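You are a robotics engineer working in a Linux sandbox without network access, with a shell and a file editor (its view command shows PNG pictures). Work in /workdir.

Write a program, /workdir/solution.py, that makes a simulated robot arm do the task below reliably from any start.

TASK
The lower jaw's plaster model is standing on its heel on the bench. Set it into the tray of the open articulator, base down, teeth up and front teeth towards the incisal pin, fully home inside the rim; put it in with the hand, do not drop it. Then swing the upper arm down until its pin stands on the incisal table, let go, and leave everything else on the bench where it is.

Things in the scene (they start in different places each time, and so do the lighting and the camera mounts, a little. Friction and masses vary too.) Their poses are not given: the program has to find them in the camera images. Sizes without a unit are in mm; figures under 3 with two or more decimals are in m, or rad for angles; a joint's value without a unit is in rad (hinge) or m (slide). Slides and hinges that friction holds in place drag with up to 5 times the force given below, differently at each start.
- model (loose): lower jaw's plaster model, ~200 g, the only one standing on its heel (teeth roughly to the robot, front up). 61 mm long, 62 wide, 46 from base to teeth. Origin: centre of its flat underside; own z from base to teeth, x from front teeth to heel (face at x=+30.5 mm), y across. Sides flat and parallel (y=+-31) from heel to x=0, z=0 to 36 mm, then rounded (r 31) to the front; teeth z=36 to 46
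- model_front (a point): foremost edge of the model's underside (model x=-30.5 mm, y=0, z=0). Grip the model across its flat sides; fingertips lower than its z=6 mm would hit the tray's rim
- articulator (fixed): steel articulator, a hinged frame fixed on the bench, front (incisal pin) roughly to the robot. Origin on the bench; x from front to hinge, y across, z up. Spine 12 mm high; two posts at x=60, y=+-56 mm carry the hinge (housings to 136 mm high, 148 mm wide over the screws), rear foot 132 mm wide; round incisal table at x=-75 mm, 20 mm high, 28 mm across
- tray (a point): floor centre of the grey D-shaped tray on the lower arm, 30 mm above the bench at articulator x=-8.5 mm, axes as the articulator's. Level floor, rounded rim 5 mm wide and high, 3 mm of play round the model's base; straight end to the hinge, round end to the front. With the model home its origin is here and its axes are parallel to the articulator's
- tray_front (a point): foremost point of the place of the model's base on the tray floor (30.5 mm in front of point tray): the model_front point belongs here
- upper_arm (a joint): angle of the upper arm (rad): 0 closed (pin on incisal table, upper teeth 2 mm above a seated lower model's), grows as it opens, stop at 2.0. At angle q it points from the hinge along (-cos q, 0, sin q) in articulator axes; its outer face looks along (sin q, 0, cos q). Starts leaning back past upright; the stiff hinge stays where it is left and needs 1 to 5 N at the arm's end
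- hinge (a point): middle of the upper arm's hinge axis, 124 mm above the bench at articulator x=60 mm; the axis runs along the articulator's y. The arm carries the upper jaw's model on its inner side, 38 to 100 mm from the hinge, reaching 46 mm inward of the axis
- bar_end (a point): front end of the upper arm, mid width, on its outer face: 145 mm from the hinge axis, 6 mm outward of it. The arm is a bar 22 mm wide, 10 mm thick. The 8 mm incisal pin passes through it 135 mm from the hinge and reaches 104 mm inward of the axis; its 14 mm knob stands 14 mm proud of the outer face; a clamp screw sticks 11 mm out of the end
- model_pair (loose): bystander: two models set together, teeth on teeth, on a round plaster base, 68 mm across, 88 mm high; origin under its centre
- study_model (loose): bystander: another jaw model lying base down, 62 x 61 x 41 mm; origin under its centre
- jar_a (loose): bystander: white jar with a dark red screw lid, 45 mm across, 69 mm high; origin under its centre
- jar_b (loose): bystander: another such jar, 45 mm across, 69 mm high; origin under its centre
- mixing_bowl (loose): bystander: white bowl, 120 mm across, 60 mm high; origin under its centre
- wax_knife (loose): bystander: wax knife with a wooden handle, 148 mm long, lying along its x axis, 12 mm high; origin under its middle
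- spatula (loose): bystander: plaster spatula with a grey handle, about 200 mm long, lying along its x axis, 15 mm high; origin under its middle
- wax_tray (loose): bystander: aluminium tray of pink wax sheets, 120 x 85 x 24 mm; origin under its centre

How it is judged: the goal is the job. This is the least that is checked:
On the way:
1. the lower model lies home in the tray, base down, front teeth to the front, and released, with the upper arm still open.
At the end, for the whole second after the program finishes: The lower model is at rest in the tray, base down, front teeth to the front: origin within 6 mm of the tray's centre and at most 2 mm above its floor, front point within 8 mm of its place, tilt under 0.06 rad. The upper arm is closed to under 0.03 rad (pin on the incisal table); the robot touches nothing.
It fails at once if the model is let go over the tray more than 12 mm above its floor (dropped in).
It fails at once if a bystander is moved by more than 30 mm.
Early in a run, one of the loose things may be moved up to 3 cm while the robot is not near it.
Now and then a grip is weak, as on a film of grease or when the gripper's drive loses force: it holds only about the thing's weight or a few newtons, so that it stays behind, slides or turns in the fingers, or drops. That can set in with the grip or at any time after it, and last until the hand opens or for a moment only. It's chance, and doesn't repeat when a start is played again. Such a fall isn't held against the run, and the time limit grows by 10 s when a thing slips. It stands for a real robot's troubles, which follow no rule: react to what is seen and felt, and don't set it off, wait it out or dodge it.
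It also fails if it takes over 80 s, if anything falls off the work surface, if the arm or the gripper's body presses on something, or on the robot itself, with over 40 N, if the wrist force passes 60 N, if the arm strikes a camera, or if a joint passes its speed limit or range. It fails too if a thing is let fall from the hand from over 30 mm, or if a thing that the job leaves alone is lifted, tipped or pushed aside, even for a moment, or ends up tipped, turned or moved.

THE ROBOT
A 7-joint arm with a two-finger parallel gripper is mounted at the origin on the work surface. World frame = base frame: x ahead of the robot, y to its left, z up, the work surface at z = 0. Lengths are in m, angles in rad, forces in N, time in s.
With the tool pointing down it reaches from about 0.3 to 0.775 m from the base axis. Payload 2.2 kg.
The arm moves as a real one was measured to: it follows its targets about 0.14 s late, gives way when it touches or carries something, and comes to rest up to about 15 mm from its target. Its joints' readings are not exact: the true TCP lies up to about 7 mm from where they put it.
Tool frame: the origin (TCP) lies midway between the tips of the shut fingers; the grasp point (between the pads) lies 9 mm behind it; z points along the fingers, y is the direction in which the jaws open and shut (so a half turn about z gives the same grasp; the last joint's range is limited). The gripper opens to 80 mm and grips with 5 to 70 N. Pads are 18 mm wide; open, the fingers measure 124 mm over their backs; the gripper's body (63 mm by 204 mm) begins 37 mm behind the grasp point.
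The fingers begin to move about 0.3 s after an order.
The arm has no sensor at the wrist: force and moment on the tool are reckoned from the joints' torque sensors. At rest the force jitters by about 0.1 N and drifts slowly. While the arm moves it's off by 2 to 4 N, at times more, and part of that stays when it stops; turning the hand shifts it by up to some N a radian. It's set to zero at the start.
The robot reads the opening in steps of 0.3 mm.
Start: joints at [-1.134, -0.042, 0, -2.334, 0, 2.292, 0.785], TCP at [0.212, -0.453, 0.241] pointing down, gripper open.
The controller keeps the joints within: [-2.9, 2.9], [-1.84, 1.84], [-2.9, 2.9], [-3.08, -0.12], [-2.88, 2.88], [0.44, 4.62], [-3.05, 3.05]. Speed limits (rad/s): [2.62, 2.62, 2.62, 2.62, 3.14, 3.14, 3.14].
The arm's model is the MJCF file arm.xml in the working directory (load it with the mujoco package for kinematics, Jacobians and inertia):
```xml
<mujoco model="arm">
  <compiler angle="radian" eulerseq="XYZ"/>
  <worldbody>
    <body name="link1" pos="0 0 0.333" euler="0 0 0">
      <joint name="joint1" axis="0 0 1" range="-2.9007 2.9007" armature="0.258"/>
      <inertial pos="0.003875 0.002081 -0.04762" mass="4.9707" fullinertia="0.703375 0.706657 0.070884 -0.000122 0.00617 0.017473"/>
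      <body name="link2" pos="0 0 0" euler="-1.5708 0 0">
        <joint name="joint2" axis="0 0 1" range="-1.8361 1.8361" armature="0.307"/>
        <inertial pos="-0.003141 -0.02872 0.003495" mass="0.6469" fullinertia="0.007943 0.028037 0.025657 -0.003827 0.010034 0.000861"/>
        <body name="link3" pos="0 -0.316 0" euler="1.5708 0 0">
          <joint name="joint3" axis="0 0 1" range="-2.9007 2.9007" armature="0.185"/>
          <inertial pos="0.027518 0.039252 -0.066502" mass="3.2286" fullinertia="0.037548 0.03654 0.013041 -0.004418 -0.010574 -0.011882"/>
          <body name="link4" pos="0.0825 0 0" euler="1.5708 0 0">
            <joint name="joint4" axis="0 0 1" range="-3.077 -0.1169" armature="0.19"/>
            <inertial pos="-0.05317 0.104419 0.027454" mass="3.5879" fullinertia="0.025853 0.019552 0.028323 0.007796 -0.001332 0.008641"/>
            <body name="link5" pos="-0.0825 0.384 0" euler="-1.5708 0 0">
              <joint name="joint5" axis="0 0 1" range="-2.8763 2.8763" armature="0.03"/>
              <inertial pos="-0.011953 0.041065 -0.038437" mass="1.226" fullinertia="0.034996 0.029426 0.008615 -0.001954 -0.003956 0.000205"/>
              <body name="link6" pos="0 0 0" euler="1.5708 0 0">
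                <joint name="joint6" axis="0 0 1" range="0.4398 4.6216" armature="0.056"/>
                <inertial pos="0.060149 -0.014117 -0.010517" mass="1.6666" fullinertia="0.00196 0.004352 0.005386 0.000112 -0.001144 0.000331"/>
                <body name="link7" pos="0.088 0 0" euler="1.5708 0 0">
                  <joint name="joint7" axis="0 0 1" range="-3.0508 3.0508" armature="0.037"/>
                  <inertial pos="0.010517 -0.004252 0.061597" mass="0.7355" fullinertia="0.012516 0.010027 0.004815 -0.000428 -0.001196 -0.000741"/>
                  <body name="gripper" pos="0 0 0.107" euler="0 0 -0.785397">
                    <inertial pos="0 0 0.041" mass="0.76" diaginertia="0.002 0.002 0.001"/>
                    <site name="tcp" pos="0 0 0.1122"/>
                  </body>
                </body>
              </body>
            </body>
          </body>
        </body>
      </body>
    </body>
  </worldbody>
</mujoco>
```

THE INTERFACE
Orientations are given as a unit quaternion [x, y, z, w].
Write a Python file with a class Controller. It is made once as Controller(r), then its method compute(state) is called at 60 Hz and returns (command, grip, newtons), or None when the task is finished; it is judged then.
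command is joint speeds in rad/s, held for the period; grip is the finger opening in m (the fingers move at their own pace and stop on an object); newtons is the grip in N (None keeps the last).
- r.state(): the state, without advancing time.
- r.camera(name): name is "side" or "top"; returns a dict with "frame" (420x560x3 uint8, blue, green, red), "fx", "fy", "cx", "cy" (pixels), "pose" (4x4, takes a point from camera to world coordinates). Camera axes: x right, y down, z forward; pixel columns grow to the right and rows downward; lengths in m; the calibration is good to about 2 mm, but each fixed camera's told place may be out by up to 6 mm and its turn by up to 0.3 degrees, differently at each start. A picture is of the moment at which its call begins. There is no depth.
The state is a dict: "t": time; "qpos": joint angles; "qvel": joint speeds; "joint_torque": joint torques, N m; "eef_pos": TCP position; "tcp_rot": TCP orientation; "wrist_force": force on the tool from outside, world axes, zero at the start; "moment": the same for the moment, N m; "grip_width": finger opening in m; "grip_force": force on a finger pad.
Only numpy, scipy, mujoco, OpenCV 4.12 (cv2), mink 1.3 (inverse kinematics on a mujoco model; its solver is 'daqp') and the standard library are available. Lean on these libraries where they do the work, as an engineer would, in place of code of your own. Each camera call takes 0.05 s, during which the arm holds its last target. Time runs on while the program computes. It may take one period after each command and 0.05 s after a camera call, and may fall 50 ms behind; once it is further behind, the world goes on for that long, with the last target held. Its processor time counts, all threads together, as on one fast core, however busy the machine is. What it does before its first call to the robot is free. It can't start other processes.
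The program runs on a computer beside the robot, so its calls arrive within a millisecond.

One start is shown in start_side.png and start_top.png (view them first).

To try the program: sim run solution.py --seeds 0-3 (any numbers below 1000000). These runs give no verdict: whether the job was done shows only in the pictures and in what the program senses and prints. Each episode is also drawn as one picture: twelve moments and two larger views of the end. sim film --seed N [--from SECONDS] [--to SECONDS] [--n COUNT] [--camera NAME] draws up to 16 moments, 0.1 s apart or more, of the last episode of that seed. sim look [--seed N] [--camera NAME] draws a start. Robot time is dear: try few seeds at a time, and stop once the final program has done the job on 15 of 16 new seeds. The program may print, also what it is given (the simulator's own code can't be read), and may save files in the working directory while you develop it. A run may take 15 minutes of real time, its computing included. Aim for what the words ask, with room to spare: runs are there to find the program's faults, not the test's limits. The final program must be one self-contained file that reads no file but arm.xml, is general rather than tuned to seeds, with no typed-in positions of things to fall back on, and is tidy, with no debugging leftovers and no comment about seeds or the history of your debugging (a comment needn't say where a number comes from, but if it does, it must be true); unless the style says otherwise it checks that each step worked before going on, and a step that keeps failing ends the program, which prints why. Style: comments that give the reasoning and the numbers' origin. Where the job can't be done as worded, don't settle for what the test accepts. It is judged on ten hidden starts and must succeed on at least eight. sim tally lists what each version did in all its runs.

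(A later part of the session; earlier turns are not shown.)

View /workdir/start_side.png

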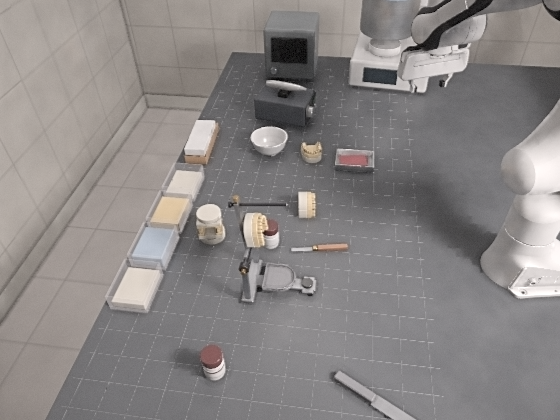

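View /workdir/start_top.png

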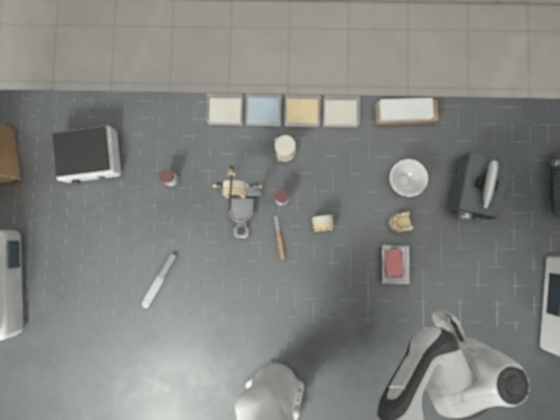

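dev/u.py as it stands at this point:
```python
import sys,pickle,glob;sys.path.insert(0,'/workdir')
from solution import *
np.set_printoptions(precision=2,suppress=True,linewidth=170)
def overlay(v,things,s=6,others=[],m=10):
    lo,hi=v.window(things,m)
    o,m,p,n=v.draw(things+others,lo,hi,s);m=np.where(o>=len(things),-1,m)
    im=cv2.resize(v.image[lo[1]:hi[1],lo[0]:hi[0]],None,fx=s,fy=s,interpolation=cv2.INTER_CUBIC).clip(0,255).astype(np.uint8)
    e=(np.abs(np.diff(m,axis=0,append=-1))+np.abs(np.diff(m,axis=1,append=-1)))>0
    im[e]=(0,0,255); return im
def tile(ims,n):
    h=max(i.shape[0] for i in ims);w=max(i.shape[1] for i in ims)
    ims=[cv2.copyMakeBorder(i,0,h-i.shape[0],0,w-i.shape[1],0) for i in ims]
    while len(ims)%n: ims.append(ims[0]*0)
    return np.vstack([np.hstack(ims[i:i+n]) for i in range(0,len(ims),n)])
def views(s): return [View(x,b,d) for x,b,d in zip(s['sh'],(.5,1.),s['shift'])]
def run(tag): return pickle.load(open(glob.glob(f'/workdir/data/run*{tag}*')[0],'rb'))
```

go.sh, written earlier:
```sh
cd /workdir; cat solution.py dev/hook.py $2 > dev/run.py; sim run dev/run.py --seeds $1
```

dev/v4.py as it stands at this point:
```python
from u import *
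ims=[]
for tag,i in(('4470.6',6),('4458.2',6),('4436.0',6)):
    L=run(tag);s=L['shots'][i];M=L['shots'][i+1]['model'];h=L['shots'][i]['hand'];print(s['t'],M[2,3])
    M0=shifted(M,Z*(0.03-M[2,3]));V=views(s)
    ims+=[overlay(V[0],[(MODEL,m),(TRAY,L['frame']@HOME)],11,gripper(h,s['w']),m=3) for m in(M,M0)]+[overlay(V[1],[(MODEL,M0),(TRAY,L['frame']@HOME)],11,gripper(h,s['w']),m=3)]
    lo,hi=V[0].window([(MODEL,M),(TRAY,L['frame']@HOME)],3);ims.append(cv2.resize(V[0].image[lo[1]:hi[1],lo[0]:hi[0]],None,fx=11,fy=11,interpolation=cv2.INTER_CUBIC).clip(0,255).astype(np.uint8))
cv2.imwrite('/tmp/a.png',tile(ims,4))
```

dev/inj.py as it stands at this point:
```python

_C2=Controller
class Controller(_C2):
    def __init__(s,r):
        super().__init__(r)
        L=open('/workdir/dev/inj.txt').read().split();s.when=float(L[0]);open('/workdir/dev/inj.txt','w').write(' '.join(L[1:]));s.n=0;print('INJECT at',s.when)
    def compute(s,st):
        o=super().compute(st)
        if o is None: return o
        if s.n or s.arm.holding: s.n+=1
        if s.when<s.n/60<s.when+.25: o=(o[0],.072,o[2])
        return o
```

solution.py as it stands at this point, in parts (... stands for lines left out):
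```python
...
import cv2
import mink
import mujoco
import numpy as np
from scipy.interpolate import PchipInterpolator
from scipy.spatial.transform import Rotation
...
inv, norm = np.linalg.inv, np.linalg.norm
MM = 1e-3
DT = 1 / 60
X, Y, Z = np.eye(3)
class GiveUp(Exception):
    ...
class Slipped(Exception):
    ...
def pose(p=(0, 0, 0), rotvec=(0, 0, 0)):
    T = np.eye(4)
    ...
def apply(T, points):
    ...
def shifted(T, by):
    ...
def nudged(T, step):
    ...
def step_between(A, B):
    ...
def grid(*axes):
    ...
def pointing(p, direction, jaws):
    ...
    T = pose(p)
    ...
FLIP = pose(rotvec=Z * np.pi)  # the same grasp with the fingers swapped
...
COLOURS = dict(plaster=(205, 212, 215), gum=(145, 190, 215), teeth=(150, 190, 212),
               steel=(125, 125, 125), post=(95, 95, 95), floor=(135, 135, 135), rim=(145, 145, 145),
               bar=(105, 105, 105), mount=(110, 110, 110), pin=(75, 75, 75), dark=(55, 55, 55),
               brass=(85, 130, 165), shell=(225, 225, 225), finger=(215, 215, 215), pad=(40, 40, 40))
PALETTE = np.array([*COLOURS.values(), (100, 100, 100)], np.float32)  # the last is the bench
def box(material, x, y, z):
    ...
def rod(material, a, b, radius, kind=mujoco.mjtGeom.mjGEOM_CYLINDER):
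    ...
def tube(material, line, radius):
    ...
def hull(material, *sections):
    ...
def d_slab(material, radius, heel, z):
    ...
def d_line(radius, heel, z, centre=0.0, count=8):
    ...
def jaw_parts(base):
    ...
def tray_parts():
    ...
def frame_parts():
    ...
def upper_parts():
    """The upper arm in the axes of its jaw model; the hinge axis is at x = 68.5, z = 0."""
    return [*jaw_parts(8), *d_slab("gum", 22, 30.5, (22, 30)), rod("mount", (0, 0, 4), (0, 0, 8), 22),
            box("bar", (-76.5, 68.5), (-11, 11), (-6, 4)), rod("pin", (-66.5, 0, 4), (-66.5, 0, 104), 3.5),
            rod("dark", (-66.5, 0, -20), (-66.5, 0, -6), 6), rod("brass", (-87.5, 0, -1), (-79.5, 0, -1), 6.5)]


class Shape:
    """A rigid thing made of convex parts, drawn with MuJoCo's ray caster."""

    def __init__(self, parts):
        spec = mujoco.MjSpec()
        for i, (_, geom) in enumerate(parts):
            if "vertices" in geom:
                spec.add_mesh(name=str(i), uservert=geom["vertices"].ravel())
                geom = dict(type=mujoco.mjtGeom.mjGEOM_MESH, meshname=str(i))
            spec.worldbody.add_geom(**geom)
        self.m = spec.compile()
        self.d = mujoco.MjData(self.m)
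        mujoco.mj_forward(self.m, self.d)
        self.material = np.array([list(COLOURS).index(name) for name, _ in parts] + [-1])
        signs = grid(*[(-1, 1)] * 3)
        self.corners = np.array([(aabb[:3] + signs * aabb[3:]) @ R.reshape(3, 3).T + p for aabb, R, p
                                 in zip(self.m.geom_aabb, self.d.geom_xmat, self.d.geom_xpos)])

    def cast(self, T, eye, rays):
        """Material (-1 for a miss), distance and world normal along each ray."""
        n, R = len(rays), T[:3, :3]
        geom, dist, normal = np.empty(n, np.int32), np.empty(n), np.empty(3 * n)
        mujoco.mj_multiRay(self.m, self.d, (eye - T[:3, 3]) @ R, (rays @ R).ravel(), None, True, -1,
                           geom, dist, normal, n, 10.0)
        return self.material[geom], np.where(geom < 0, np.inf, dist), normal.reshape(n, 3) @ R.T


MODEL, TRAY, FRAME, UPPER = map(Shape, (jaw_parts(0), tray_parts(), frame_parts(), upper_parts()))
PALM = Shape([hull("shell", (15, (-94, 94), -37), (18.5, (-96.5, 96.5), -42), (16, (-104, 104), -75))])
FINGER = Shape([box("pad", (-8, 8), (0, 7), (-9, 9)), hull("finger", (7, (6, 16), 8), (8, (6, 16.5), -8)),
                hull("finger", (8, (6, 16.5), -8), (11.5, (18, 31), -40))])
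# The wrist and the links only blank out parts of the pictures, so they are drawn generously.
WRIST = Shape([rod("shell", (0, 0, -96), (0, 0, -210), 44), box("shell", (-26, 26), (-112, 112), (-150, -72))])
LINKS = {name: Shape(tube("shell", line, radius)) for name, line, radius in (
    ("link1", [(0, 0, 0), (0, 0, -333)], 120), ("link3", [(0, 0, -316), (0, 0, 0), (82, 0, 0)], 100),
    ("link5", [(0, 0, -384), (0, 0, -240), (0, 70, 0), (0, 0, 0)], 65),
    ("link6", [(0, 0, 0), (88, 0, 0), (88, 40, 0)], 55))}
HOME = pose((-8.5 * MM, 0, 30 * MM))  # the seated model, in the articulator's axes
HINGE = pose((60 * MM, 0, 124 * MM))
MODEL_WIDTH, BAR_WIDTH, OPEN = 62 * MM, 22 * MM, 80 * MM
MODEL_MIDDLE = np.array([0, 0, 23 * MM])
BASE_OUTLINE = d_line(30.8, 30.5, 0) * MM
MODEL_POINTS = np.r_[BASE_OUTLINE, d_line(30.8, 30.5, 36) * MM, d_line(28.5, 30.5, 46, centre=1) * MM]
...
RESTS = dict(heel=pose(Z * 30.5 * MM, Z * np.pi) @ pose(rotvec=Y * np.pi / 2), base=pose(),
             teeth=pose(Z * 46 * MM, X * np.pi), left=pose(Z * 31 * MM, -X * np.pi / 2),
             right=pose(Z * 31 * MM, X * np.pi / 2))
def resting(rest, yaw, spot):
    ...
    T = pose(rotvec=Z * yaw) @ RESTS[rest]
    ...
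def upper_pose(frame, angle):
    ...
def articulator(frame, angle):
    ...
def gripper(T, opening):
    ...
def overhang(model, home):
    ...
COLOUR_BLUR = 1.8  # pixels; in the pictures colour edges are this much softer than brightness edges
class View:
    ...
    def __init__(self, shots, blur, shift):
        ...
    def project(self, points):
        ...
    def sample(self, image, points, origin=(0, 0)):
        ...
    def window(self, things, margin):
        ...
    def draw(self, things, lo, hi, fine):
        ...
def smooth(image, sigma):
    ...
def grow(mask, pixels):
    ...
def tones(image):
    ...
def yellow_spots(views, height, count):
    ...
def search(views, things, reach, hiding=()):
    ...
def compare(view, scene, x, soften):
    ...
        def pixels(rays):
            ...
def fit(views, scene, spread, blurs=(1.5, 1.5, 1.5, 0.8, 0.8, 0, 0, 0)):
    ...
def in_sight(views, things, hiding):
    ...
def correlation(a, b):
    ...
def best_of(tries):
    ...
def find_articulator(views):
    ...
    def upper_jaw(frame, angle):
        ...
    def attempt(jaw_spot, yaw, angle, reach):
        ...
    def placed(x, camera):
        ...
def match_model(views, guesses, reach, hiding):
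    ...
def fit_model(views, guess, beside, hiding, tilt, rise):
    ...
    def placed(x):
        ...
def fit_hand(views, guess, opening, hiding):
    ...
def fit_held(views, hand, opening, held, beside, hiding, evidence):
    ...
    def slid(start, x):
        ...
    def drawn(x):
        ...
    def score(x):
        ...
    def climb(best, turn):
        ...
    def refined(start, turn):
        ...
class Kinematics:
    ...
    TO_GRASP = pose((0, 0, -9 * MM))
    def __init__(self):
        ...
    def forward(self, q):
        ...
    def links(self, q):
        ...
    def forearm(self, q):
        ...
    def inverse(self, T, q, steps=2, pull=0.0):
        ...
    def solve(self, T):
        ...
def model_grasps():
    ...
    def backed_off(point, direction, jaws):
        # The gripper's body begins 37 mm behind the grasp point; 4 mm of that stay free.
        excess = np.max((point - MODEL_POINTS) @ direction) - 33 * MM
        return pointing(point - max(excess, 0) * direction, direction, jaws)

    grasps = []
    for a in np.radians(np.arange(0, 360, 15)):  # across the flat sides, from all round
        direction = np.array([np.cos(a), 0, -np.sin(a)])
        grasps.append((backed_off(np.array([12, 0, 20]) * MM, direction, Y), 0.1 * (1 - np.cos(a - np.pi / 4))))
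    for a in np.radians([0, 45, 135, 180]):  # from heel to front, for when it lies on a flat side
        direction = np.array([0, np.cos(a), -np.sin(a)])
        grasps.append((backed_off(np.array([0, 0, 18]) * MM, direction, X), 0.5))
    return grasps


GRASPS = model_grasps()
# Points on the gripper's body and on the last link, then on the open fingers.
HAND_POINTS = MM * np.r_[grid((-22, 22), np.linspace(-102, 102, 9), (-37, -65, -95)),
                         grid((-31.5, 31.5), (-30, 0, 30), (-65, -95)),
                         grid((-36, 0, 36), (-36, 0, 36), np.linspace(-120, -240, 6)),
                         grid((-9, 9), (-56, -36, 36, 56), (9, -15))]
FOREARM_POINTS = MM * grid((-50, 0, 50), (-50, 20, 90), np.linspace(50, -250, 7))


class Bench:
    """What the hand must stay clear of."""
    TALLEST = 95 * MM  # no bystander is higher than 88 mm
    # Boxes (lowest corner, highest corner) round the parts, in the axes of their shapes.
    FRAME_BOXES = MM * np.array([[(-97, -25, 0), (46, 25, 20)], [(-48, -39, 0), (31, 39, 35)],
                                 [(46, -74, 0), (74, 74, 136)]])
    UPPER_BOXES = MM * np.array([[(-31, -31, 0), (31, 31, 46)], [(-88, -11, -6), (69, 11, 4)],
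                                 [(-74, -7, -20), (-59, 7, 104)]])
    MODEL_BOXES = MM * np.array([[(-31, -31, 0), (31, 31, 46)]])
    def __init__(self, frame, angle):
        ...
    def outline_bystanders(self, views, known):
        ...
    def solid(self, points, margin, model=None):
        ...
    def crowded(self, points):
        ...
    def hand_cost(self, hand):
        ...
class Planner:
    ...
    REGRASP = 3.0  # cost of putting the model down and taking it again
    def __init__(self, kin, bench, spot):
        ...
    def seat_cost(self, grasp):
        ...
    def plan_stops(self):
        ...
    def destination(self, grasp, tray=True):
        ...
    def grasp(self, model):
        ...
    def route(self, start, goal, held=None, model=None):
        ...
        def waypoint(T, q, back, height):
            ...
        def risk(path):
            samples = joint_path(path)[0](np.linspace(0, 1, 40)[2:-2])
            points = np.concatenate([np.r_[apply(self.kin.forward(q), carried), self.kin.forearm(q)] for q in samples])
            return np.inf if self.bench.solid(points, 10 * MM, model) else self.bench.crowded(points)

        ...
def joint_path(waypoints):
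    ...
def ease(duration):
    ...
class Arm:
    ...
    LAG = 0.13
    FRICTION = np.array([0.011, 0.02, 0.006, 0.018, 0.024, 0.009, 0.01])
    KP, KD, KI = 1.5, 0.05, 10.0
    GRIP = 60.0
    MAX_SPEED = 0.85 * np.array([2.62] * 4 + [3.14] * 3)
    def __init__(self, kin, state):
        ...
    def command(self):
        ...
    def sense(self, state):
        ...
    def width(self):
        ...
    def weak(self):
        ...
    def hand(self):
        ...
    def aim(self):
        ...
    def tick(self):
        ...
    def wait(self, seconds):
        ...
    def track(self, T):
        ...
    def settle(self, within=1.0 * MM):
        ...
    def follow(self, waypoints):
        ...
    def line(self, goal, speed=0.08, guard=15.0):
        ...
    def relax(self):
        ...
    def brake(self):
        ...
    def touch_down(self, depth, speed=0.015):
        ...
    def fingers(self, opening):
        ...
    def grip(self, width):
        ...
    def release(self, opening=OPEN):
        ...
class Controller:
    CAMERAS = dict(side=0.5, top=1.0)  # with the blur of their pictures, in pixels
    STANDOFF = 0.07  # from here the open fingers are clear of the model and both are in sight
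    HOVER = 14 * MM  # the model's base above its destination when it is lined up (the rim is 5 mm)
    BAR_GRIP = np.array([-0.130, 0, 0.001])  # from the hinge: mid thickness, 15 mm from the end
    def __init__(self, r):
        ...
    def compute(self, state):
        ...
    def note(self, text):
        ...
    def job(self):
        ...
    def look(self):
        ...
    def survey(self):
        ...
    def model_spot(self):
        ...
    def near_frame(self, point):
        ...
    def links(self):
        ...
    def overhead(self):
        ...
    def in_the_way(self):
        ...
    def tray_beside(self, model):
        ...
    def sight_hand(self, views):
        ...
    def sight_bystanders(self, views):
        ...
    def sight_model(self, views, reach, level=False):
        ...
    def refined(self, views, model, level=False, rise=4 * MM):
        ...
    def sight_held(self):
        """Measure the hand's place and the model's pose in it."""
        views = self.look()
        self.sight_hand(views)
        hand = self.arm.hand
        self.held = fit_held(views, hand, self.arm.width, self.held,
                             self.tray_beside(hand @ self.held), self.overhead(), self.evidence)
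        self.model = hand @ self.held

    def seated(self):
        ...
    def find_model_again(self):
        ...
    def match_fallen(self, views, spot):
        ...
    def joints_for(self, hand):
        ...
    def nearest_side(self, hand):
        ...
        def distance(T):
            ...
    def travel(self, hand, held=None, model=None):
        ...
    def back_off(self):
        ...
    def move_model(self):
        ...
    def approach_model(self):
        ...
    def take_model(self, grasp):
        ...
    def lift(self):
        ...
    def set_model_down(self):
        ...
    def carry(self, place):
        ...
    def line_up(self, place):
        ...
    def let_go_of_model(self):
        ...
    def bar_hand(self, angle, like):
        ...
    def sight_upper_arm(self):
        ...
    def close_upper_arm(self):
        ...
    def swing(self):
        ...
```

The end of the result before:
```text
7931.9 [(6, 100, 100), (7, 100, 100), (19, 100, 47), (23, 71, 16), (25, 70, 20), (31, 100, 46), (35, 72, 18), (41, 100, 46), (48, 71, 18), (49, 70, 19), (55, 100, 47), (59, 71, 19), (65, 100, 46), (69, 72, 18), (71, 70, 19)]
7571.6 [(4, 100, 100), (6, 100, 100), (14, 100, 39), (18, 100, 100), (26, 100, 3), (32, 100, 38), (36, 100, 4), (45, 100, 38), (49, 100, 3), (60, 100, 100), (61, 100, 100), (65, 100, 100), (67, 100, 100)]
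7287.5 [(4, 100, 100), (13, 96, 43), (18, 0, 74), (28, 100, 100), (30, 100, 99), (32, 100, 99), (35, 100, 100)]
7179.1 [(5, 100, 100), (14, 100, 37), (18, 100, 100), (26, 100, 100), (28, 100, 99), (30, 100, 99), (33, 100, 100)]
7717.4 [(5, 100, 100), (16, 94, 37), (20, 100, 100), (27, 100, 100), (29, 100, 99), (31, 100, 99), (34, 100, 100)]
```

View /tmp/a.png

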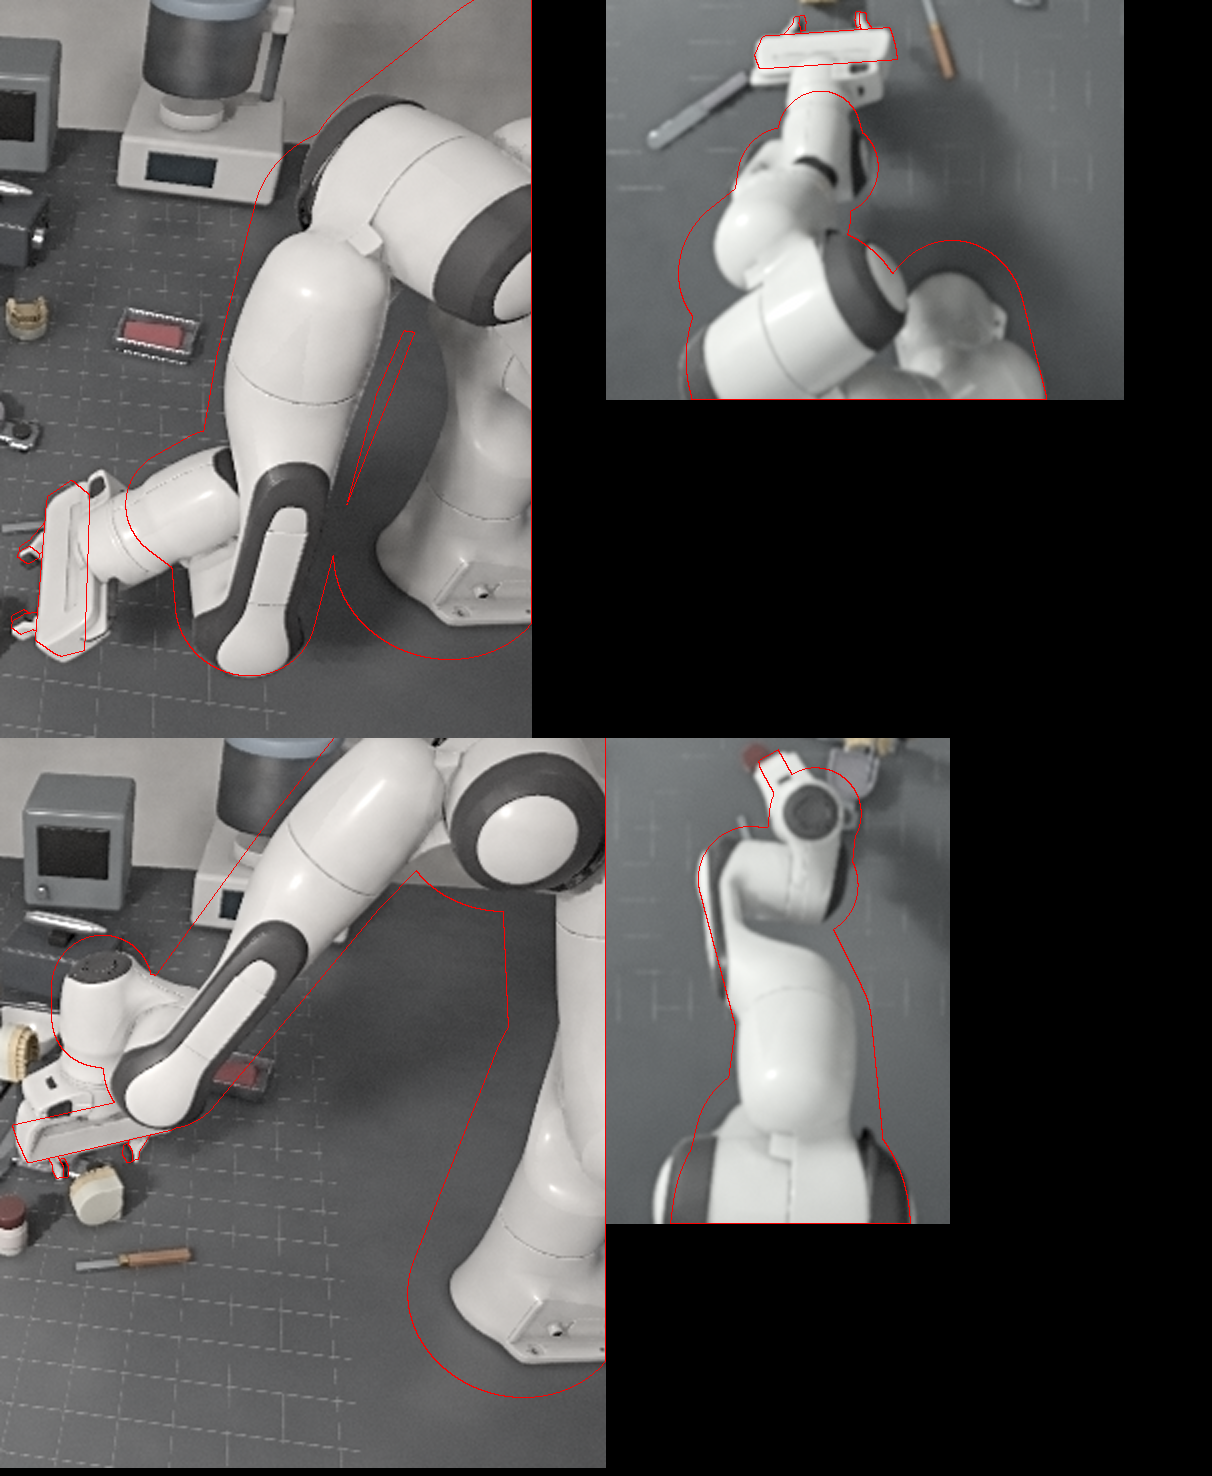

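```bash
cd /workdir; python - <<'E'
s=open('solution.py').read()
def rep(a,b):
    global s
    assert s.count(a)==1,a
    s=s.replace(a,b)
rep("(0, 70, 0), (0, 0, 0)]","(0, 80, 0), (0, 0, 0)]");rep("(-50, 20, 90)","(-50, 30, 110)")
rep('''        self.held = fit_held(views, hand, self.arm.width, self.held,
                             self.tray_beside(hand @ self.held), self.overhead(), self.evidence)
''','''        if in_sight(views, gripper(hand, self.arm.width), self.overhead()):
            self.held = fit_held(views, hand, self.arm.width, self.held,
                                 self.tray_beside(hand @ self.held), self.overhead(), self.evidence)
''')
open('solution.py','w').write(s)
E
cat > dev/v13.py <<'E'
from u import *
from multiprocessing import Pool
def one(t):
    K=Kinematics();L=run(t);s=L['shots'][1];V=views(s);M0=L['shots'][2]['model'];a=L['shots'][2]['angle'];F=L['frame']
    B=Bench(F,a);B.outline_bystanders(V,[(MODEL,M0),*articulator(F,a),*K.links(L['log'][0][0]['qpos']),*gripper(s['hand'],.08),(WRIST,s['hand'])])
    spot=apply(M0,MODEL_MIDDLE)*(1,1,0);P=Planner(K,B,spot);out=[]
    cv2.imwrite(f'/tmp/o{t}.png',np.hstack([v.image*(1-.6*m[...,None]*np.array([1,1,0])) for v,m in B.outlines.values()]).astype(np.uint8))
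    for name,sp in(('near',spot-(.06,0,0)),('mid',np.array([.45,spot[1]/4,0])),('tray',(F@HOME)[:3,3]+(-.01,0,.004))):
      for rest in RESTS:
        r=''
        for yaw in np.linspace(-3,3,8):
            M=resting(rest,yaw,sp);n=0
            try:
                b=np.arctan2(sp[1],sp[0]);q=K.solve(pose(rotvec=Z*b)@pointing((.33,0,.22),-Z,Y));q=q if q is not None else K.solve(pose(rotvec=Z*b)@pointing((.33,0,.22),-Z,-Y));cr=0
                while n<6:
                    g=P.grasp(M);n+=1;cr+=B.hand_cost(M@g);P.route(q,K.solve(M@g@pose(-Z*.07)),None,M)
                    c,T=P.destination(g);h=M@g;h=shifted(h,-.04*h[:3,3]*(1,1,0)/norm(h[:2,3])+Z*max(.09-h[2,3],.03));q=K.inverse(h,K.solve(M@g),10)
                    e=K.solve(shifted(T@g,Z*.034-.04*F[:3,0] if T is P.home else Z*.044))
                    if e is None: raise GiveUp('entry')
                    if abs(e[6]-q[6])>1 and norm(h[:2,3]-P.home[:2,3])>.11: q2=np.r_[q[:6],e[6]];P.route(q,q2,inv(g));q=q2
                    P.route(q,e,inv(g))
                    if T is P.home:break
                    M=T;q=K.solve(T@g@pose(-Z*.07))
                r+=f'{n}{"*" if cr else " "} '
            except GiveUp as e: r+=f'[{n}:{str(e)[:8]}]'
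            except Exception as e: r+=f'[{n}!{str(e)[:12]}]'
        out.append(f'{t} {name:5}{rest:6}{r}')
    return '\n'.join(out)
print('\n'.join(Pool(4).map(one,sys.argv[1:])))
cv2.imwrite('/tmp/a.png',np.vstack([cv2.imread(f'/tmp/o{t}.png') for t in sys.argv[1:]]))
E
cd dev; time OMP_NUM_THREADS=1 python v13.py 7931.9 7287.5 5473.3 5355.4
```

View /tmp/a.png

```text
7931.9 near heel  2  2  1  1  1  [1:no clear]1  2  
7931.9 near base  2  2  1  1  1  1  1  2  
7931.9 near teeth 3  3  2  2  2  2  2  3  
7931.9 near left  2  3  3  3  2  2  2  2  
7931.9 near right 2  2  2  2  2  3  3  3  
7931.9 mid  heel  2* 2* 1  2* 1* 1* 2* 2* 
7931.9 mid  base  2  2* 1* 1* 1* 1* 1* 2* 
7931.9 mid  teeth 3* 3* 2* 2* 2* 2* 3* 3* 
7931.9 mid  left  3  3* 3* 3* 2* 2* 2* 2* 
7931.9 mid  right 2* 2* 2* 2* 2* 3* 3* 2* 
7931.9 tray heel  2  [0:the mode][0:the mode]1  1  [0:the mode]2  2  
7931.9 tray base  2  2  2  1  1  2  2  2  
7931.9 tray teeth 3  [0:the mode][0:the mode]2  2  [0:the mode]3  3  
7931.9 tray left  [0:the mode][0:the mode][0:the mode][0:the mode][0:the mode]2  2  [0:the mode]
7931.9 tray right [0:the mode]2  2  [0:the mode][0:the mode][0:the mode][0:the mode][0:the mode]
7287.5 near heel  2  1  1  1  1  1  2  2  
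7287.5 near base  1  1  1  1  1  1  1  1  
7287.5 near teeth 3  2  2  2  2  2  3  3  
7287.5 near left  3  3  3  2  [1:no clear]2  2  2  
7287.5 near right 2  2  2  2  3  3  3  2  
7287.5 mid  heel  2* 2  1* 1* 1* 1  2  2* 
7287.5 mid  base  2  1  1  1* 1* 1  1* 2  
7287.5 mid  teeth 3* 3  2  2* 2* 2  3* 3* 
7287.5 mid  left  2  3* 3* 2* [1:no clear]2* 2* 2  
7287.5 mid  right 2  2  2* 2  3  3* 3* 2  
7287.5 tray heel  2  [0:the mode][0:the mode]1  1  [0:the mode]2  2  
7287.5 tray base  2  2  2  1  1  2  2  2  
7287.5 tray teeth 3  [0:the mode][0:the mode]2  2  [0:the mode]3  3  
7287.5 tray left  [0:the mode]3  [0:the mode][0:the mode][0:the mode]2  2  [0:the mode]
7287.5 tray right [0:the mode]2  2  [0:the mode][0:the mode][0:the mode][0:the mode][0:the mode]
5473.3 near heel  2  1  1  1  1  1  2  2  
5473.3 near base  2  1  1  1  1  1  2  2  
5473.3 near teeth 3  2  2  2  2  2  3  3  
5473.3 near left  2  3  3  2  2  2  2  2  
5473.3 near right 2  2  2  2  3  3  3  2  
5473.3 mid  heel  2* 2* 2  1* 1* 1* 2* 2* 
5473.3 mid  base  2* 1* 1  1* 1* 1* 1* 2* 
5473.3 mid  teeth 3* 3* 2* 2* 2* 2* 3* 3* 
5473.3 mid  left  2  3* 3* 3* 2* 2* 2* 2* 
5473.3 mid  right 2  2* 2* 2* 3* 3* 3* 2* 
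5473.3 tray heel  2  [0:the mode][0:the mode]1  1  [0:the mode]2  2  
5473.3 tray base  2  2  2  1  1  2  2  2  
5473.3 tray teeth 3  [0:the mode][0:the mode][1:no clear]2  [0:the mode]3  3  
5473.3 tray left  [0:the mode][0:the mode][0:the mode][0:the mode][0:the mode]2  2  [0:the mode]
5473.3 tray right [0:the mode]2  2  [0:the mode][0:the mode][0:the mode][0:the mode][0:the mode]
5355.4 near heel  2  2  1  1  1  1  1  2  
5355.4 near base  2  2  1  1  1  1  1  2  
5355.4 near teeth 3  3  2  2  2  2  2  3  
5355.4 near left  2  3  3  3  2  2  2  2  
5355.4 near right 2  2  2  2  2  3  3  2  
5355.4 mid  heel  2* 2* 1* 1* 1* [1:no clear]2* 2* 
5355.4 mid  base  2* 1* 1* 1* 1* [1:no clear]1* 2* 
5355.4 mid  teeth 3* 3* 2* 2* 2* 2* 3* 3* 
5355.4 mid  left  2* 3* 3* 3* [1:no clear]2* 2* 2* 
5355.4 mid  right 2* 2* 2* [1:no clear]2* 3* 3* 2* 
5355.4 tray heel  2  2  [0:the mode]1  1  [0:the mode][0:the mode]2  
5355.4 tray base  2  2  2  1  1  2  2  2  
5355.4 tray teeth 3  3  [0:the mode]2  2  [0:the mode][0:the mode]3  
5355.4 tray left  [0:the mode][0:the mode][0:the mode][0:the mode][0:the mode]2  2  [0:the mode]
5355.4 tray right [0:the mode]2  2  [0:the mode][0:the mode][0:the mode][0:the mode][0:the mode]

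real	1m14.868s
user	4m44.364s
sys	0m0.819s
```

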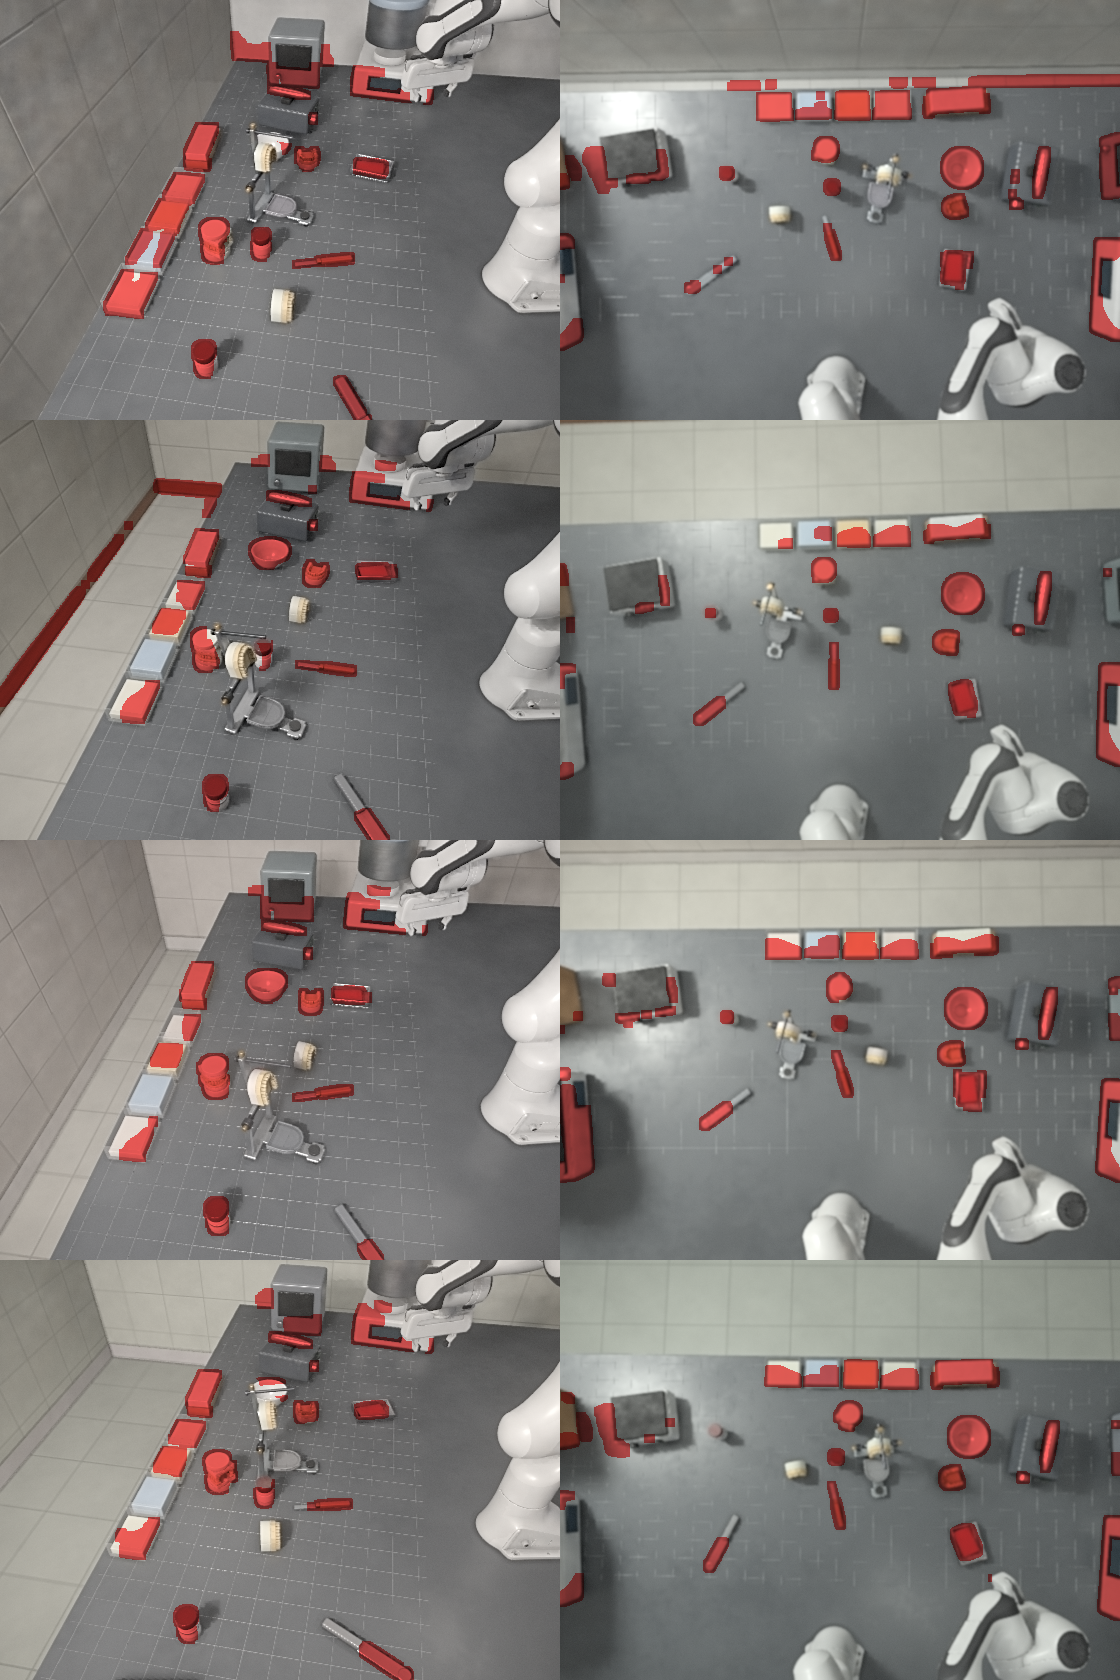

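```bash
cd /workdir; python - <<'E'
s=open('solution.py').read()
a="            return np.inf if self.bench.solid(points, 10 * MM, model) else self.bench.crowded(points)\n"
assert a in s
s=s.replace(a,'''            if self.bench.solid(points, 10 * MM, model):  # a tight path is the last resort
                return np.inf if self.bench.solid(points, 2 * MM, model) else 50 + self.bench.crowded(points)
            return self.bench.crowded(points)
''')
open('solution.py','w').write(s)
E
cat > dev/inj.py <<'E'

_C2=Controller
class Controller(_C2):
    def __init__(s,r):
        super().__init__(r)
        L=open('/workdir/dev/inj.txt').read().split();s.kind,w=L[0].split(':');s.when=float(w);open('/workdir/dev/inj.txt','w').write(' '.join(L[1:]));s.n=0;print('INJECT',L[0])
    def compute(s,st):
        o=super().compute(st)
        if o is None: return o
        h=s.arm.holding
        if s.kind=='t': go=h and h>.05
        elif s.kind=='d': go=h and h>.05 and norm(s.arm.hand[:2,3]-s.home[:2,3])<s.when
        else: go=h and h<.03 and s.arm.hand[2,3]<s.when
        if s.n or go: s.n+=1
        w=s.when if s.kind=='t' else 0
        if w<s.n/60<w+.25: o=(o[0],.072 if s.kind!='b' else .04,o[2])
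        return o
E
echo "t:5.0 d:0.05 d:0.015 b:0.21" > dev/inj.txt;  for s in 18 19 20 21; do bash dev/go.sh $s dev/inj.py | grep -v -e fit_hand ; done
```

```text
seed 18: stopped at 90.00 s: out of time (90.0 s, 8.98 s of it while the program computed)
  peaks (forces smoothed over 0.04 s; joint_speed as a share of its limit): {'wrist_N': 9.02, 'joint_speed': 0.86}
  printed:
    INJECT t:5.0
          [0.0] match_model 0.86
          [0.0] fit_model [569.5 183.4  34.4]
          [5.2] match_model 0.83
          [5.2] fit_model rel [-100.3  346.6    4.2] [ 208.9   26.1 -208.7] over 360.6
          [6.6] match_model 0.83
          [6.6] fit_model rel [-100.2  346.7    4.1] [ 208.9   26.1 -208.6] over 360.6
     15.0 s  the model slipped
          [18.4] match_model 0.86
          [18.4] match_model 0.56
          [18.4] match_model 0.63
          [18.4] fit_model rel [-99.3  85.2   1.4] [ -61.2  185.5 -185.5] over 109.8
          [18.4] fit_model rel [-99.4  85.6   1.6] [ -60.7  185.8 -185.9] over 110.2
          [36.2] match_model 0.90
          [36.2] fit_model rel [-142.9  271.1    1. ] [-153.1  -42.    42.1] over 278.6
          [52.1] match_model 0.85
          [52.1] fit_model rel [-153.9  290.7  -28.5] [-0.   0.  51.2] over 330.7
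     59.1 s  the model slipped
          [62.4] match_model 0.85
          [62.4] match_model 0.86
          [62.4] match_model 0.56
          [62.4] fit_model rel [-166.   294.1  -28.3] [-0.   0.  53.9] over 339.4
          [62.4] fit_model rel [-166.   294.1  -28.2] [-0.   0.  53.5] over 339.3
          [72.1] fit_held d [-0.4  0.   0.8] [0. 0. 0.] grasp [ 3.   0.  30.4] rel [-39.3   2.9  30.9] [-0.1 -0.1  0.3] over 39.2 []
          [74.3] fit_held d [0.4 0.  0.2] [0. 0. 0.] grasp [ 2.6  0.  30.3] rel [ 0.4  0.8 13.9] [ 0.  -0.2 -0. ] over 0.6 []
          [76.8] fit_held d [ 0.1  0.  -0.5] [0. 0. 0.] grasp [ 2.9  0.  29.9] rel [0.9 0.  0.7] [-0.  -0.5 -0. ] over 0.9 []
    data/run1799228293.1.pk
          [79.7] match_model 0.81
          [79.7] fit_model rel [ 1.4 -1.6 -0.5] [ 0.  -0.   4.2] over 2.7
     79.7 s  the model is home
seed 18 drawn, picture: /workdir/pics/film_42_18.png
1 run
seed 19: ran (53.4 s, 7.57 s of it while the program computed)
  peaks (forces smoothed over 0.04 s; joint_speed as a share of its limit): {'wrist_N': 18.66, 'joint_speed': 0.79}
  printed:
    INJECT d:0.05
          [0.0] match_model 0.90
          [0.0] fit_model [575.4 197.4  31.2]
          [5.7] match_model 0.89
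          [5.7] fit_model rel [-59.2 329.6   1.1] [ 207.9   28.  -207.6] over 334.5
     14.3 s  the model slipped
          [17.7] match_model 0.83
          [17.7] match_model 0.77
          [17.7] match_model 0.63
          [17.7] fit_model rel [-97.3  10.  -18. ] [-25.3 -27.4  58.1] over 95.6
          [17.7] fit_model rel [-96.8   9.5 -17.7] [-26.7 -28.7  58.4] over 94.9
          [29.5] fit_held d [-2.1  0.   0.8] [ 0.  0. -0.] grasp [ 8.7  0.  29.5] rel [-41.4   0.5  31.5] [ 0.1  0.4 -0.4] over 41.2 []
          [31.7] fit_held d [ 0.1  0.  -0.2] [ 0. -0.  0.] grasp [ 8.8  0.  29.3] rel [-0.9  0.2 12.9] [ 0.  -0.2  0. ] over 0.8 []
          [34.8] fit_held d [ 1.   0.  -0.2] [-0. -0.  0.] grasp [ 8.1  0.  28.6] rel [ 2. -1. -0.] [ 0.1 -0.4 -0. ] over 2.0 []
          [37.9] match_model 0.81
          [37.9] fit_model rel [ 2.6 -3.9 -2.5] [ 0.  -0.   1.9] over 3.7
     37.9 s  the model is home
     51.6 s  the upper arm stands at 0.001 rad
     51.6 s  the upper arm is closed
    data/run1799228420.7.pk
seed 19 drawn, picture: /workdir/pics/film_43_19.png
1 run
seed 20: ran (86.83 s, 11.38 s of it while the program computed)
  peaks (forces smoothed over 0.04 s; joint_speed as a share of its limit): {'wrist_N': 17.35, 'joint_speed': 0.78}
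  printed:
    INJECT d:0.015
          [0.0] match_model 0.88
          [0.0] fit_model [562.5 156.9  34.1]
          [4.6] match_model 0.88
          [4.6] fit_model rel [  7.5 353.2   4.4] [ 211.    22.  -211.1] over 352.4
      8.2 s  the model slipped
          [13.2] match_model 0.86
          [13.2] match_model 0.88
          [13.2] match_model 0.59
          [13.2] fit_model rel [  7.9 328.8   1.2] [-110.6 -135.5  135.8] over 327.7
          [13.2] fit_model rel [  8.  328.8   1.3] [-110.7 -135.2  135.8] over 327.8
          [29.4] match_model 0.60
          [31.4] match_model 0.88
          [31.4] match_model 0.88
          [31.4] match_model 0.86
          [31.4] fit_model rel [-53.2 337.3 -28.2] [ -0.    0.  182.9] over 344.9
          [31.4] fit_model rel [-53.2 337.3 -28.2] [ -0.1   0.  182.8] over 344.9
          [46.0] fit_held d [-0.4  0.  -1.2] [ 0. -0.  0.] grasp [ 2.9  0.  28. ] rel [-36.6  -0.1  33.3] [-0.3 -0.   0. ] over 36.4 []
     47.4 s  the model slipped
          [52.2] match_model 0.85
          [52.2] match_model 0.83
          [52.2] match_model 0.59
          [52.2] fit_model rel [-0.4 -2.3 -1.2] [ 0.  -2.5  2.3] over 2.1
          [52.2] fit_model rel [-0.1 -2.5 -1.4] [-0.7 -3.1  2.5] over 2.3
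          [62.8] fit_held d [ 2.   0.  -1.8] [-0.  0.  0.] grasp [ 2.4 -0.  26.8] rel [-41.6   1.2  35.1] [0.1 0.6 0.1] over 41.4 []
          [65.0] fit_held d [-1.  0.  1.] [ 0. -0. -0.] grasp [ 2.5 -0.  28.2] rel [ 0.6 -0.1 12.6] [-0.  -0.2  0.1] over 0.6 []
          [68.0] fit_held d [-0.6  0.  -0. ] [ 0. -0. -0.] grasp [ 2.9 -0.  28.6] rel [ 0.8 -0.7  1.1] [-0.1 -0.5  0.1] over 0.9 []
          [70.7] match_model 0.84
          [70.7] fit_model rel [ 0.6 -2.2 -1. ] [-0.  -0.  -1.4] over 2.4
     70.7 s  the model is home
    data/run1799228590.0.pk
     84.9 s  the upper arm stands at -0.011 rad
     84.9 s  the upper arm is closed
    data/run1799228598.9.pk
seed 20 drawn, picture: /workdir/pics/film_44_20.png
1 run
seed 21: ran (47.11 s, 6.04 s of it while the program computed)
  peaks (forces smoothed over 0.04 s; joint_speed as a share of its limit): {'wrist_N': 18.27, 'joint_speed': 0.78}
  printed:
    INJECT b:0.21
          [0.0] match_model 0.91
          [0.0] fit_model [ 585.7 -116.9   31.1]
          [5.2] match_model 0.92
          [5.2] fit_model rel [  59.9 -286.     1.4] [ 221.2    2.  -221.2] over 285.8
          [14.4] fit_held d [ 2.4  0.  -0.9] [ 0. -0.  0.] grasp [ 4.9  0.  29.8] rel [-40.9  -1.7  34.2] [-0.1 -0.2 -0.1] over 40.8 []
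          [16.9] fit_held d [ 0.1  0.  -0.1] [0. 0. 0.] grasp [ 5.1  0.  29.7] rel [ 0.7 -0.8 12.1] [ 0.1 -0.2 -0.1] over 0.7 []
          [20.4] fit_held d [ 0.3  0.  -0.6] [ 0. -0.  0.] grasp [ 5.7  0.  29.6] rel [-0.1  0.3  1.6] [-0.  -0.5  0.1] over 0.1 []
          [23.3] match_model 0.84
          [23.3] fit_model rel [-0.1  0.1  1.5] [-0.  -0.   1.4] over 0.4
     23.3 s  the model is home
     32.5 s  the bar slipped
     35.1 s  the upper arm stands at 0.444 rad
     45.2 s  the upper arm stands at 0.009 rad
     45.2 s  the upper arm is closed
    data/run1799228675.5.pk
seed 21 drawn, picture: /workdir/pics/film_45_21.png
1 run
```

```bash
cd /workdir/dev; cat > v14.py <<'E'
from u import *
for t,a,b in(('8598.9',7,11),('8293.1',57.8,60.5),('7571.6',38.5,41.5)):
    L=run(t);print([(round(l[0]['t'],1),round(l[0]['grip_width']*1e3,1),round(l[0]['grip_force']),round(l[0]['eef_pos'][2]*1e3),round(l[0]['wrist_force'][2],1)) for l in L['log'] if a<l[0]['t']<b][::6])
o=[]
for t in('5023.7','4974.9','4970.5','5240.5','5296.2','5242.5','5358.9','5355.4','5406.6','5473.3','6550.0','7179.1','7287.5','7571.6','7717.4','8420.7','8598.9','8675.5'):
    L=run(t);F=L['frame'];i=max(k for k,s in enumerate(L['shots']) if s['angle'] and s['angle']>1 and s['hand'][2,3]<.15 and s['w']>.07);s=L['shots'][i]
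    hid=[*gripper(s['hand'],s['w']),(WRIST,s['hand']),(UPPER,upper_pose(F,s['angle']))];V=views(s);H=F@HOME
    M=match_model(V,[H],.016,hid)[1];r=[(inv(H)@s['model'])[1,3]*1e3]
    for g,rise in((M,.004),(M,1e-5),(H,.004),(H,1e-5)):
        T=fit_model(V,g,[(TRAY,H)],hid,.001,rise);r+=[*(inv(H)@T)[:2,3]*1e3,overhang(T,H)*1e3]
    o.append(r)
o=np.array(o);print(o.round(1));print(o.mean(0),o.std(0),o.max(0),sep='\n')
E
OMP_NUM_THREADS=1 python v14.py
```

```text
[(7.0, 80.0, 0, 26, np.float64(-5.2)), (7.1, 80.0, 0, 26, np.float64(-5.1)), (7.2, 80.0, 0, 26, np.float64(-4.8)), (7.3, 80.0, 0, 26, np.float64(-5.1)), (7.4, 80.0, 0, 26, np.float64(-5.1)), (7.5, 78.9, 0, 26, np.float64(-5.1)), (7.6, 70.7, 0, 26, np.float64(-5.2)), (7.7, 61.7, 60, 26, np.float64(-5.0)), (7.8, 61.7, 60, 26, np.float64(-4.9)), (7.9, 61.7, 45, 26, np.float64(-4.9)), (8.0, 62.0, 11, 26, np.float64(-5.2)), (8.1, 62.0, 10, 26, np.float64(-5.2)), (8.2, 62.0, 10, 26, np.float64(-5.2)), (8.3, 62.0, 10, 26, np.float64(-5.3)), (8.4, 62.0, 10, 26, np.float64(-5.2)), (8.5, 62.0, 10, 26, np.float64(-5.2)), (8.6, 62.0, 10, 26, np.float64(-5.2)), (8.7, 62.0, 10, 26, np.float64(-5.2)), (8.8, 62.0, 10, 26, np.float64(-5.2)), (8.9, 62.0, 10, 26, np.float64(-5.3)), (9.0, 62.0, 10, 26, np.float64(-5.2)), (9.1, 62.0, 10, 24, np.float64(-3.6)), (9.2, 62.0, 10, 21, np.float64(-3.9)), (9.3, 62.0, 10, 18, np.float64(-2.5)), (9.4, 62.0, 10, 16, np.float64(-3.7)), (9.5, 62.0, 10, 16, np.float64(-3.6)), (9.6, 62.0, 10, 16, np.float64(-3.6)), (9.7, 62.0, 10, 16, np.float64(-3.6)), (9.8, 62.0, 10, 16, np.float64(-3.6)), (9.9, 62.0, 10, 16, np.float64(-3.5)), (10.0, 62.0, 10, 16, np.float64(-3.6)), (10.1, 62.0, 10, 16, np.float64(-3.6)), (10.2, 66.6, 0, 16, np.float64(-3.6)), (10.3, 76.0, 0, 16, np.float64(-3.6)), (10.4, 79.4, 0, 16, np.float64(-3.5)), (10.5, 80.0, 0, 16, np.float64(-3.6)), (10.6, 80.0, 0, 16, np.float64(-3.6)), (10.7, 80.0, 0, 17, np.float64(-4.5)), (10.8, 80.0, 0, 21, np.float64(-5.5)), (10.9, 80.0, 0,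 31, np.float64(-6.1))]
[(57.8, 80.0, 0, 26, np.float64(-0.7)), (57.9, 80.0, 0, 26, np.float64(-0.6)), (58.0, 79.7, 0, 26, np.float64(-0.6)), (58.1, 72.2, 0, 26, np.float64(-0.7)), (58.2, 62.6, 0, 26, np.float64(-0.9)), (58.3, 61.7, 60, 26, np.float64(-0.9)), (58.4, 61.7, 30, 26, np.float64(-0.3)), (58.5, 62.0, 20, 26, np.float64(-0.3)), (58.6, 62.0, 20, 26, np.float64(-0.3)), (58.7, 62.0, 20, 26, np.float64(-0.3)), (58.8, 62.0, 20, 27, np.float64(-3.1)), (58.9, 62.0, 20, 30, np.float64(-3.6)), (59.0, 61.7, 20, 38, np.float64(-3.5)), (59.1, 58.5, 2, 46, np.float64(-1.6)), (59.2, 55.0, 20, 52, np.float64(-2.4)), (59.3, 54.4, 20, 56, np.float64(-2.6)), (59.4, 53.5, 20, 56, np.float64(-2.9)), (59.5, 38.1, 0, 56, np.float64(-1.9)), (59.6, 18.0, 0, 56, np.float64(-1.5)), (59.7, 2.9, 0, 56, np.float64(-1.5)), (59.8, 0.6, 0, 56, np.float64(-1.6)), (59.9, 0.6, 0, 56, np.float64(-1.4)), (60.0, 0.6, 0, 56, np.float64(-0.6)), (60.1, 0.6, 0, 56, np.float64(-1.4)), (60.2, 0.6, 0, 61, np.float64(-1.3)), (60.3, 0.6, 0, 75, np.float64(-1.7)), (60.4, 0.6, 0, 90, np.float64(-1.5))]
[(38.5, 80.0, 0, 25, np.float64(-2.8)), (38.6, 80.0, 0, 25, np.float64(-3.2)), (38.7, 80.0, 0, 25, np.float64(-3.3)), (38.8, 80.0, 0, 24, np.float64(-3.4)), (38.9, 80.0, 0, 24, np.float64(-3.1)), (39.0, 80.0, 0, 24, np.float64(-3.1)), (39.1, 75.4, 0, 24, np.float64(-3.1)), (39.2, 66.1, 0, 24, np.float64(-3.1)), (39.3, 61.7, 60, 24, np.float64(-1.8)), (39.4, 61.7, 60, 24, np.float64(-2.3)), (39.5, 62.0, 6, 24, np.float64(-3.1)), (39.6, 62.0, 6, 24, np.float64(-3.2)), (39.7, 62.0, 6, 24, np.float64(-3.1)), (39.8, 62.0, 6, 24, np.float64(-3.1)), (39.9, 62.0, 6, 24, np.float64(-3.1)), (40.0, 62.0, 6, 24, np.float64(-3.2)), (40.1, 62.0, 6, 24, np.float64(-3.1)), (40.2, 62.0, 6, 24, np.float64(-3.2)), (40.3, 62.0, 6, 24, np.float64(-3.1)), (40.4, 62.0, 6, 24, np.float64(-3.1)), (40.5, 62.0, 6, 24, np.float64(-3.1)), (40.6, 62.0, 6, 23, np.float64(-1.9)), (40.7, 62.0, 6, 19, np.float64(-1.5)), (40.8, 62.0, 6, 14,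 np.float64(-1.5)), (40.9, 62.0, 6, 14, np.float64(0.4)), (41.0, 62.0, 6, 14, np.float64(0.2)), (41.1, 62.0, 6, 14, np.float64(0.1)), (41.2, 62.0, 6, 14, np.float64(0.1)), (41.3, 62.0, 6, 14, np.float64(0.2)), (41.4, 62.0, 6, 14, np.float64(0.1))]
[[-0.2  0.  -0.8  0.9  0.  -0.5  0.9  0.  -0.8  0.9  0.  -0.5  0.9]
 [ 0.1  0.2  0.5  0.3  0.7 -0.7  0.7 -0.   1.1  0.9  0.6 -0.3  0.7]
 [-0.6  0.5 -1.1  0.9  0.6  0.1  0.6  0.5 -1.1  0.9  0.6  0.1  0.6]
 [-0.2  0.1 -0.4  0.3  1.1 -2.   1.8  0.1 -0.2  0.1  1.  -1.5  1.3]
 [ 0.2  2.5  0.1  3.6  2.4  0.4  3.5  2.4  0.3  3.5  2.4  0.4  3.5]
 [-0.3  0.8 -0.3  1.2  0.9 -0.6  1.4  0.8 -0.3  1.2  0.9 -0.6  1.4]
 [ 0.3  0.3  0.7  0.5  0.2  0.1  0.4  0.3  0.7  0.5  0.2  0.1  0.4]
 [-0.4  1.3 -0.7  1.8  1.5 -1.2  2.1  1.3 -0.7  1.8  1.5 -1.2  2.1]
 [-0.1  0.2  0.   0.8  1.  -1.5  1.5  0.3  0.3  0.7  1.  -1.   1.3]
 [ 0.4  1.2  0.6  1.4  1.4 -0.1  1.6  1.1  1.   1.4  1.4  0.2  1.7]
 [ 0.3 -1.3  1.3  1.7 -0.6 -0.8  0.9 -1.3  1.3  1.7 -0.6 -0.8  0.9]
 [-0.5  1.  -0.7  2.2  1.2 -1.3  2.4  0.9 -0.6  2.1  1.2 -1.1  2.4]
 [ 0.1  0.5 -0.2  1.   0.9 -1.   1.5  0.5 -0.2  1.   0.9 -1.   1.5]
 [ 0.1  1.  -1.6  2.8  0.9 -1.1  2.4  1.  -1.6  2.8  0.9 -1.1  2.4]
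 [ 0.1  0.5 -1.1  1.   0.7 -1.7  1.6  0.5 -0.8  0.8  0.7 -1.3  1.4]
 [-1.   3.4 -6.   5.8  2.1 -3.1  2.9  2.1 -2.6  2.9  1.5 -1.1  2.2]
 [-0.7  0.6 -2.4  2.7  0.6 -1.6  1.8  0.5 -1.9  2.   0.4 -1.3  1.4]
 [ 0.3 -0.1  0.1  0.3  0.3 -0.8  0.7 -0.1  0.1  0.3  0.3 -0.8  0.7]]
[-0.11  0.7  -0.66  1.62  0.88 -0.97  1.59  0.61 -0.34  1.43  0.82 -0.72  1.49]
[0.38 0.98 1.55 1.35 0.69 0.82 0.81 0.82 1.03 0.91 0.65 0.57 0.77]
[0.37 3.35 1.33 5.76 2.39 0.38 3.51 2.45 1.33 3.47 2.39 0.41 3.48]
```

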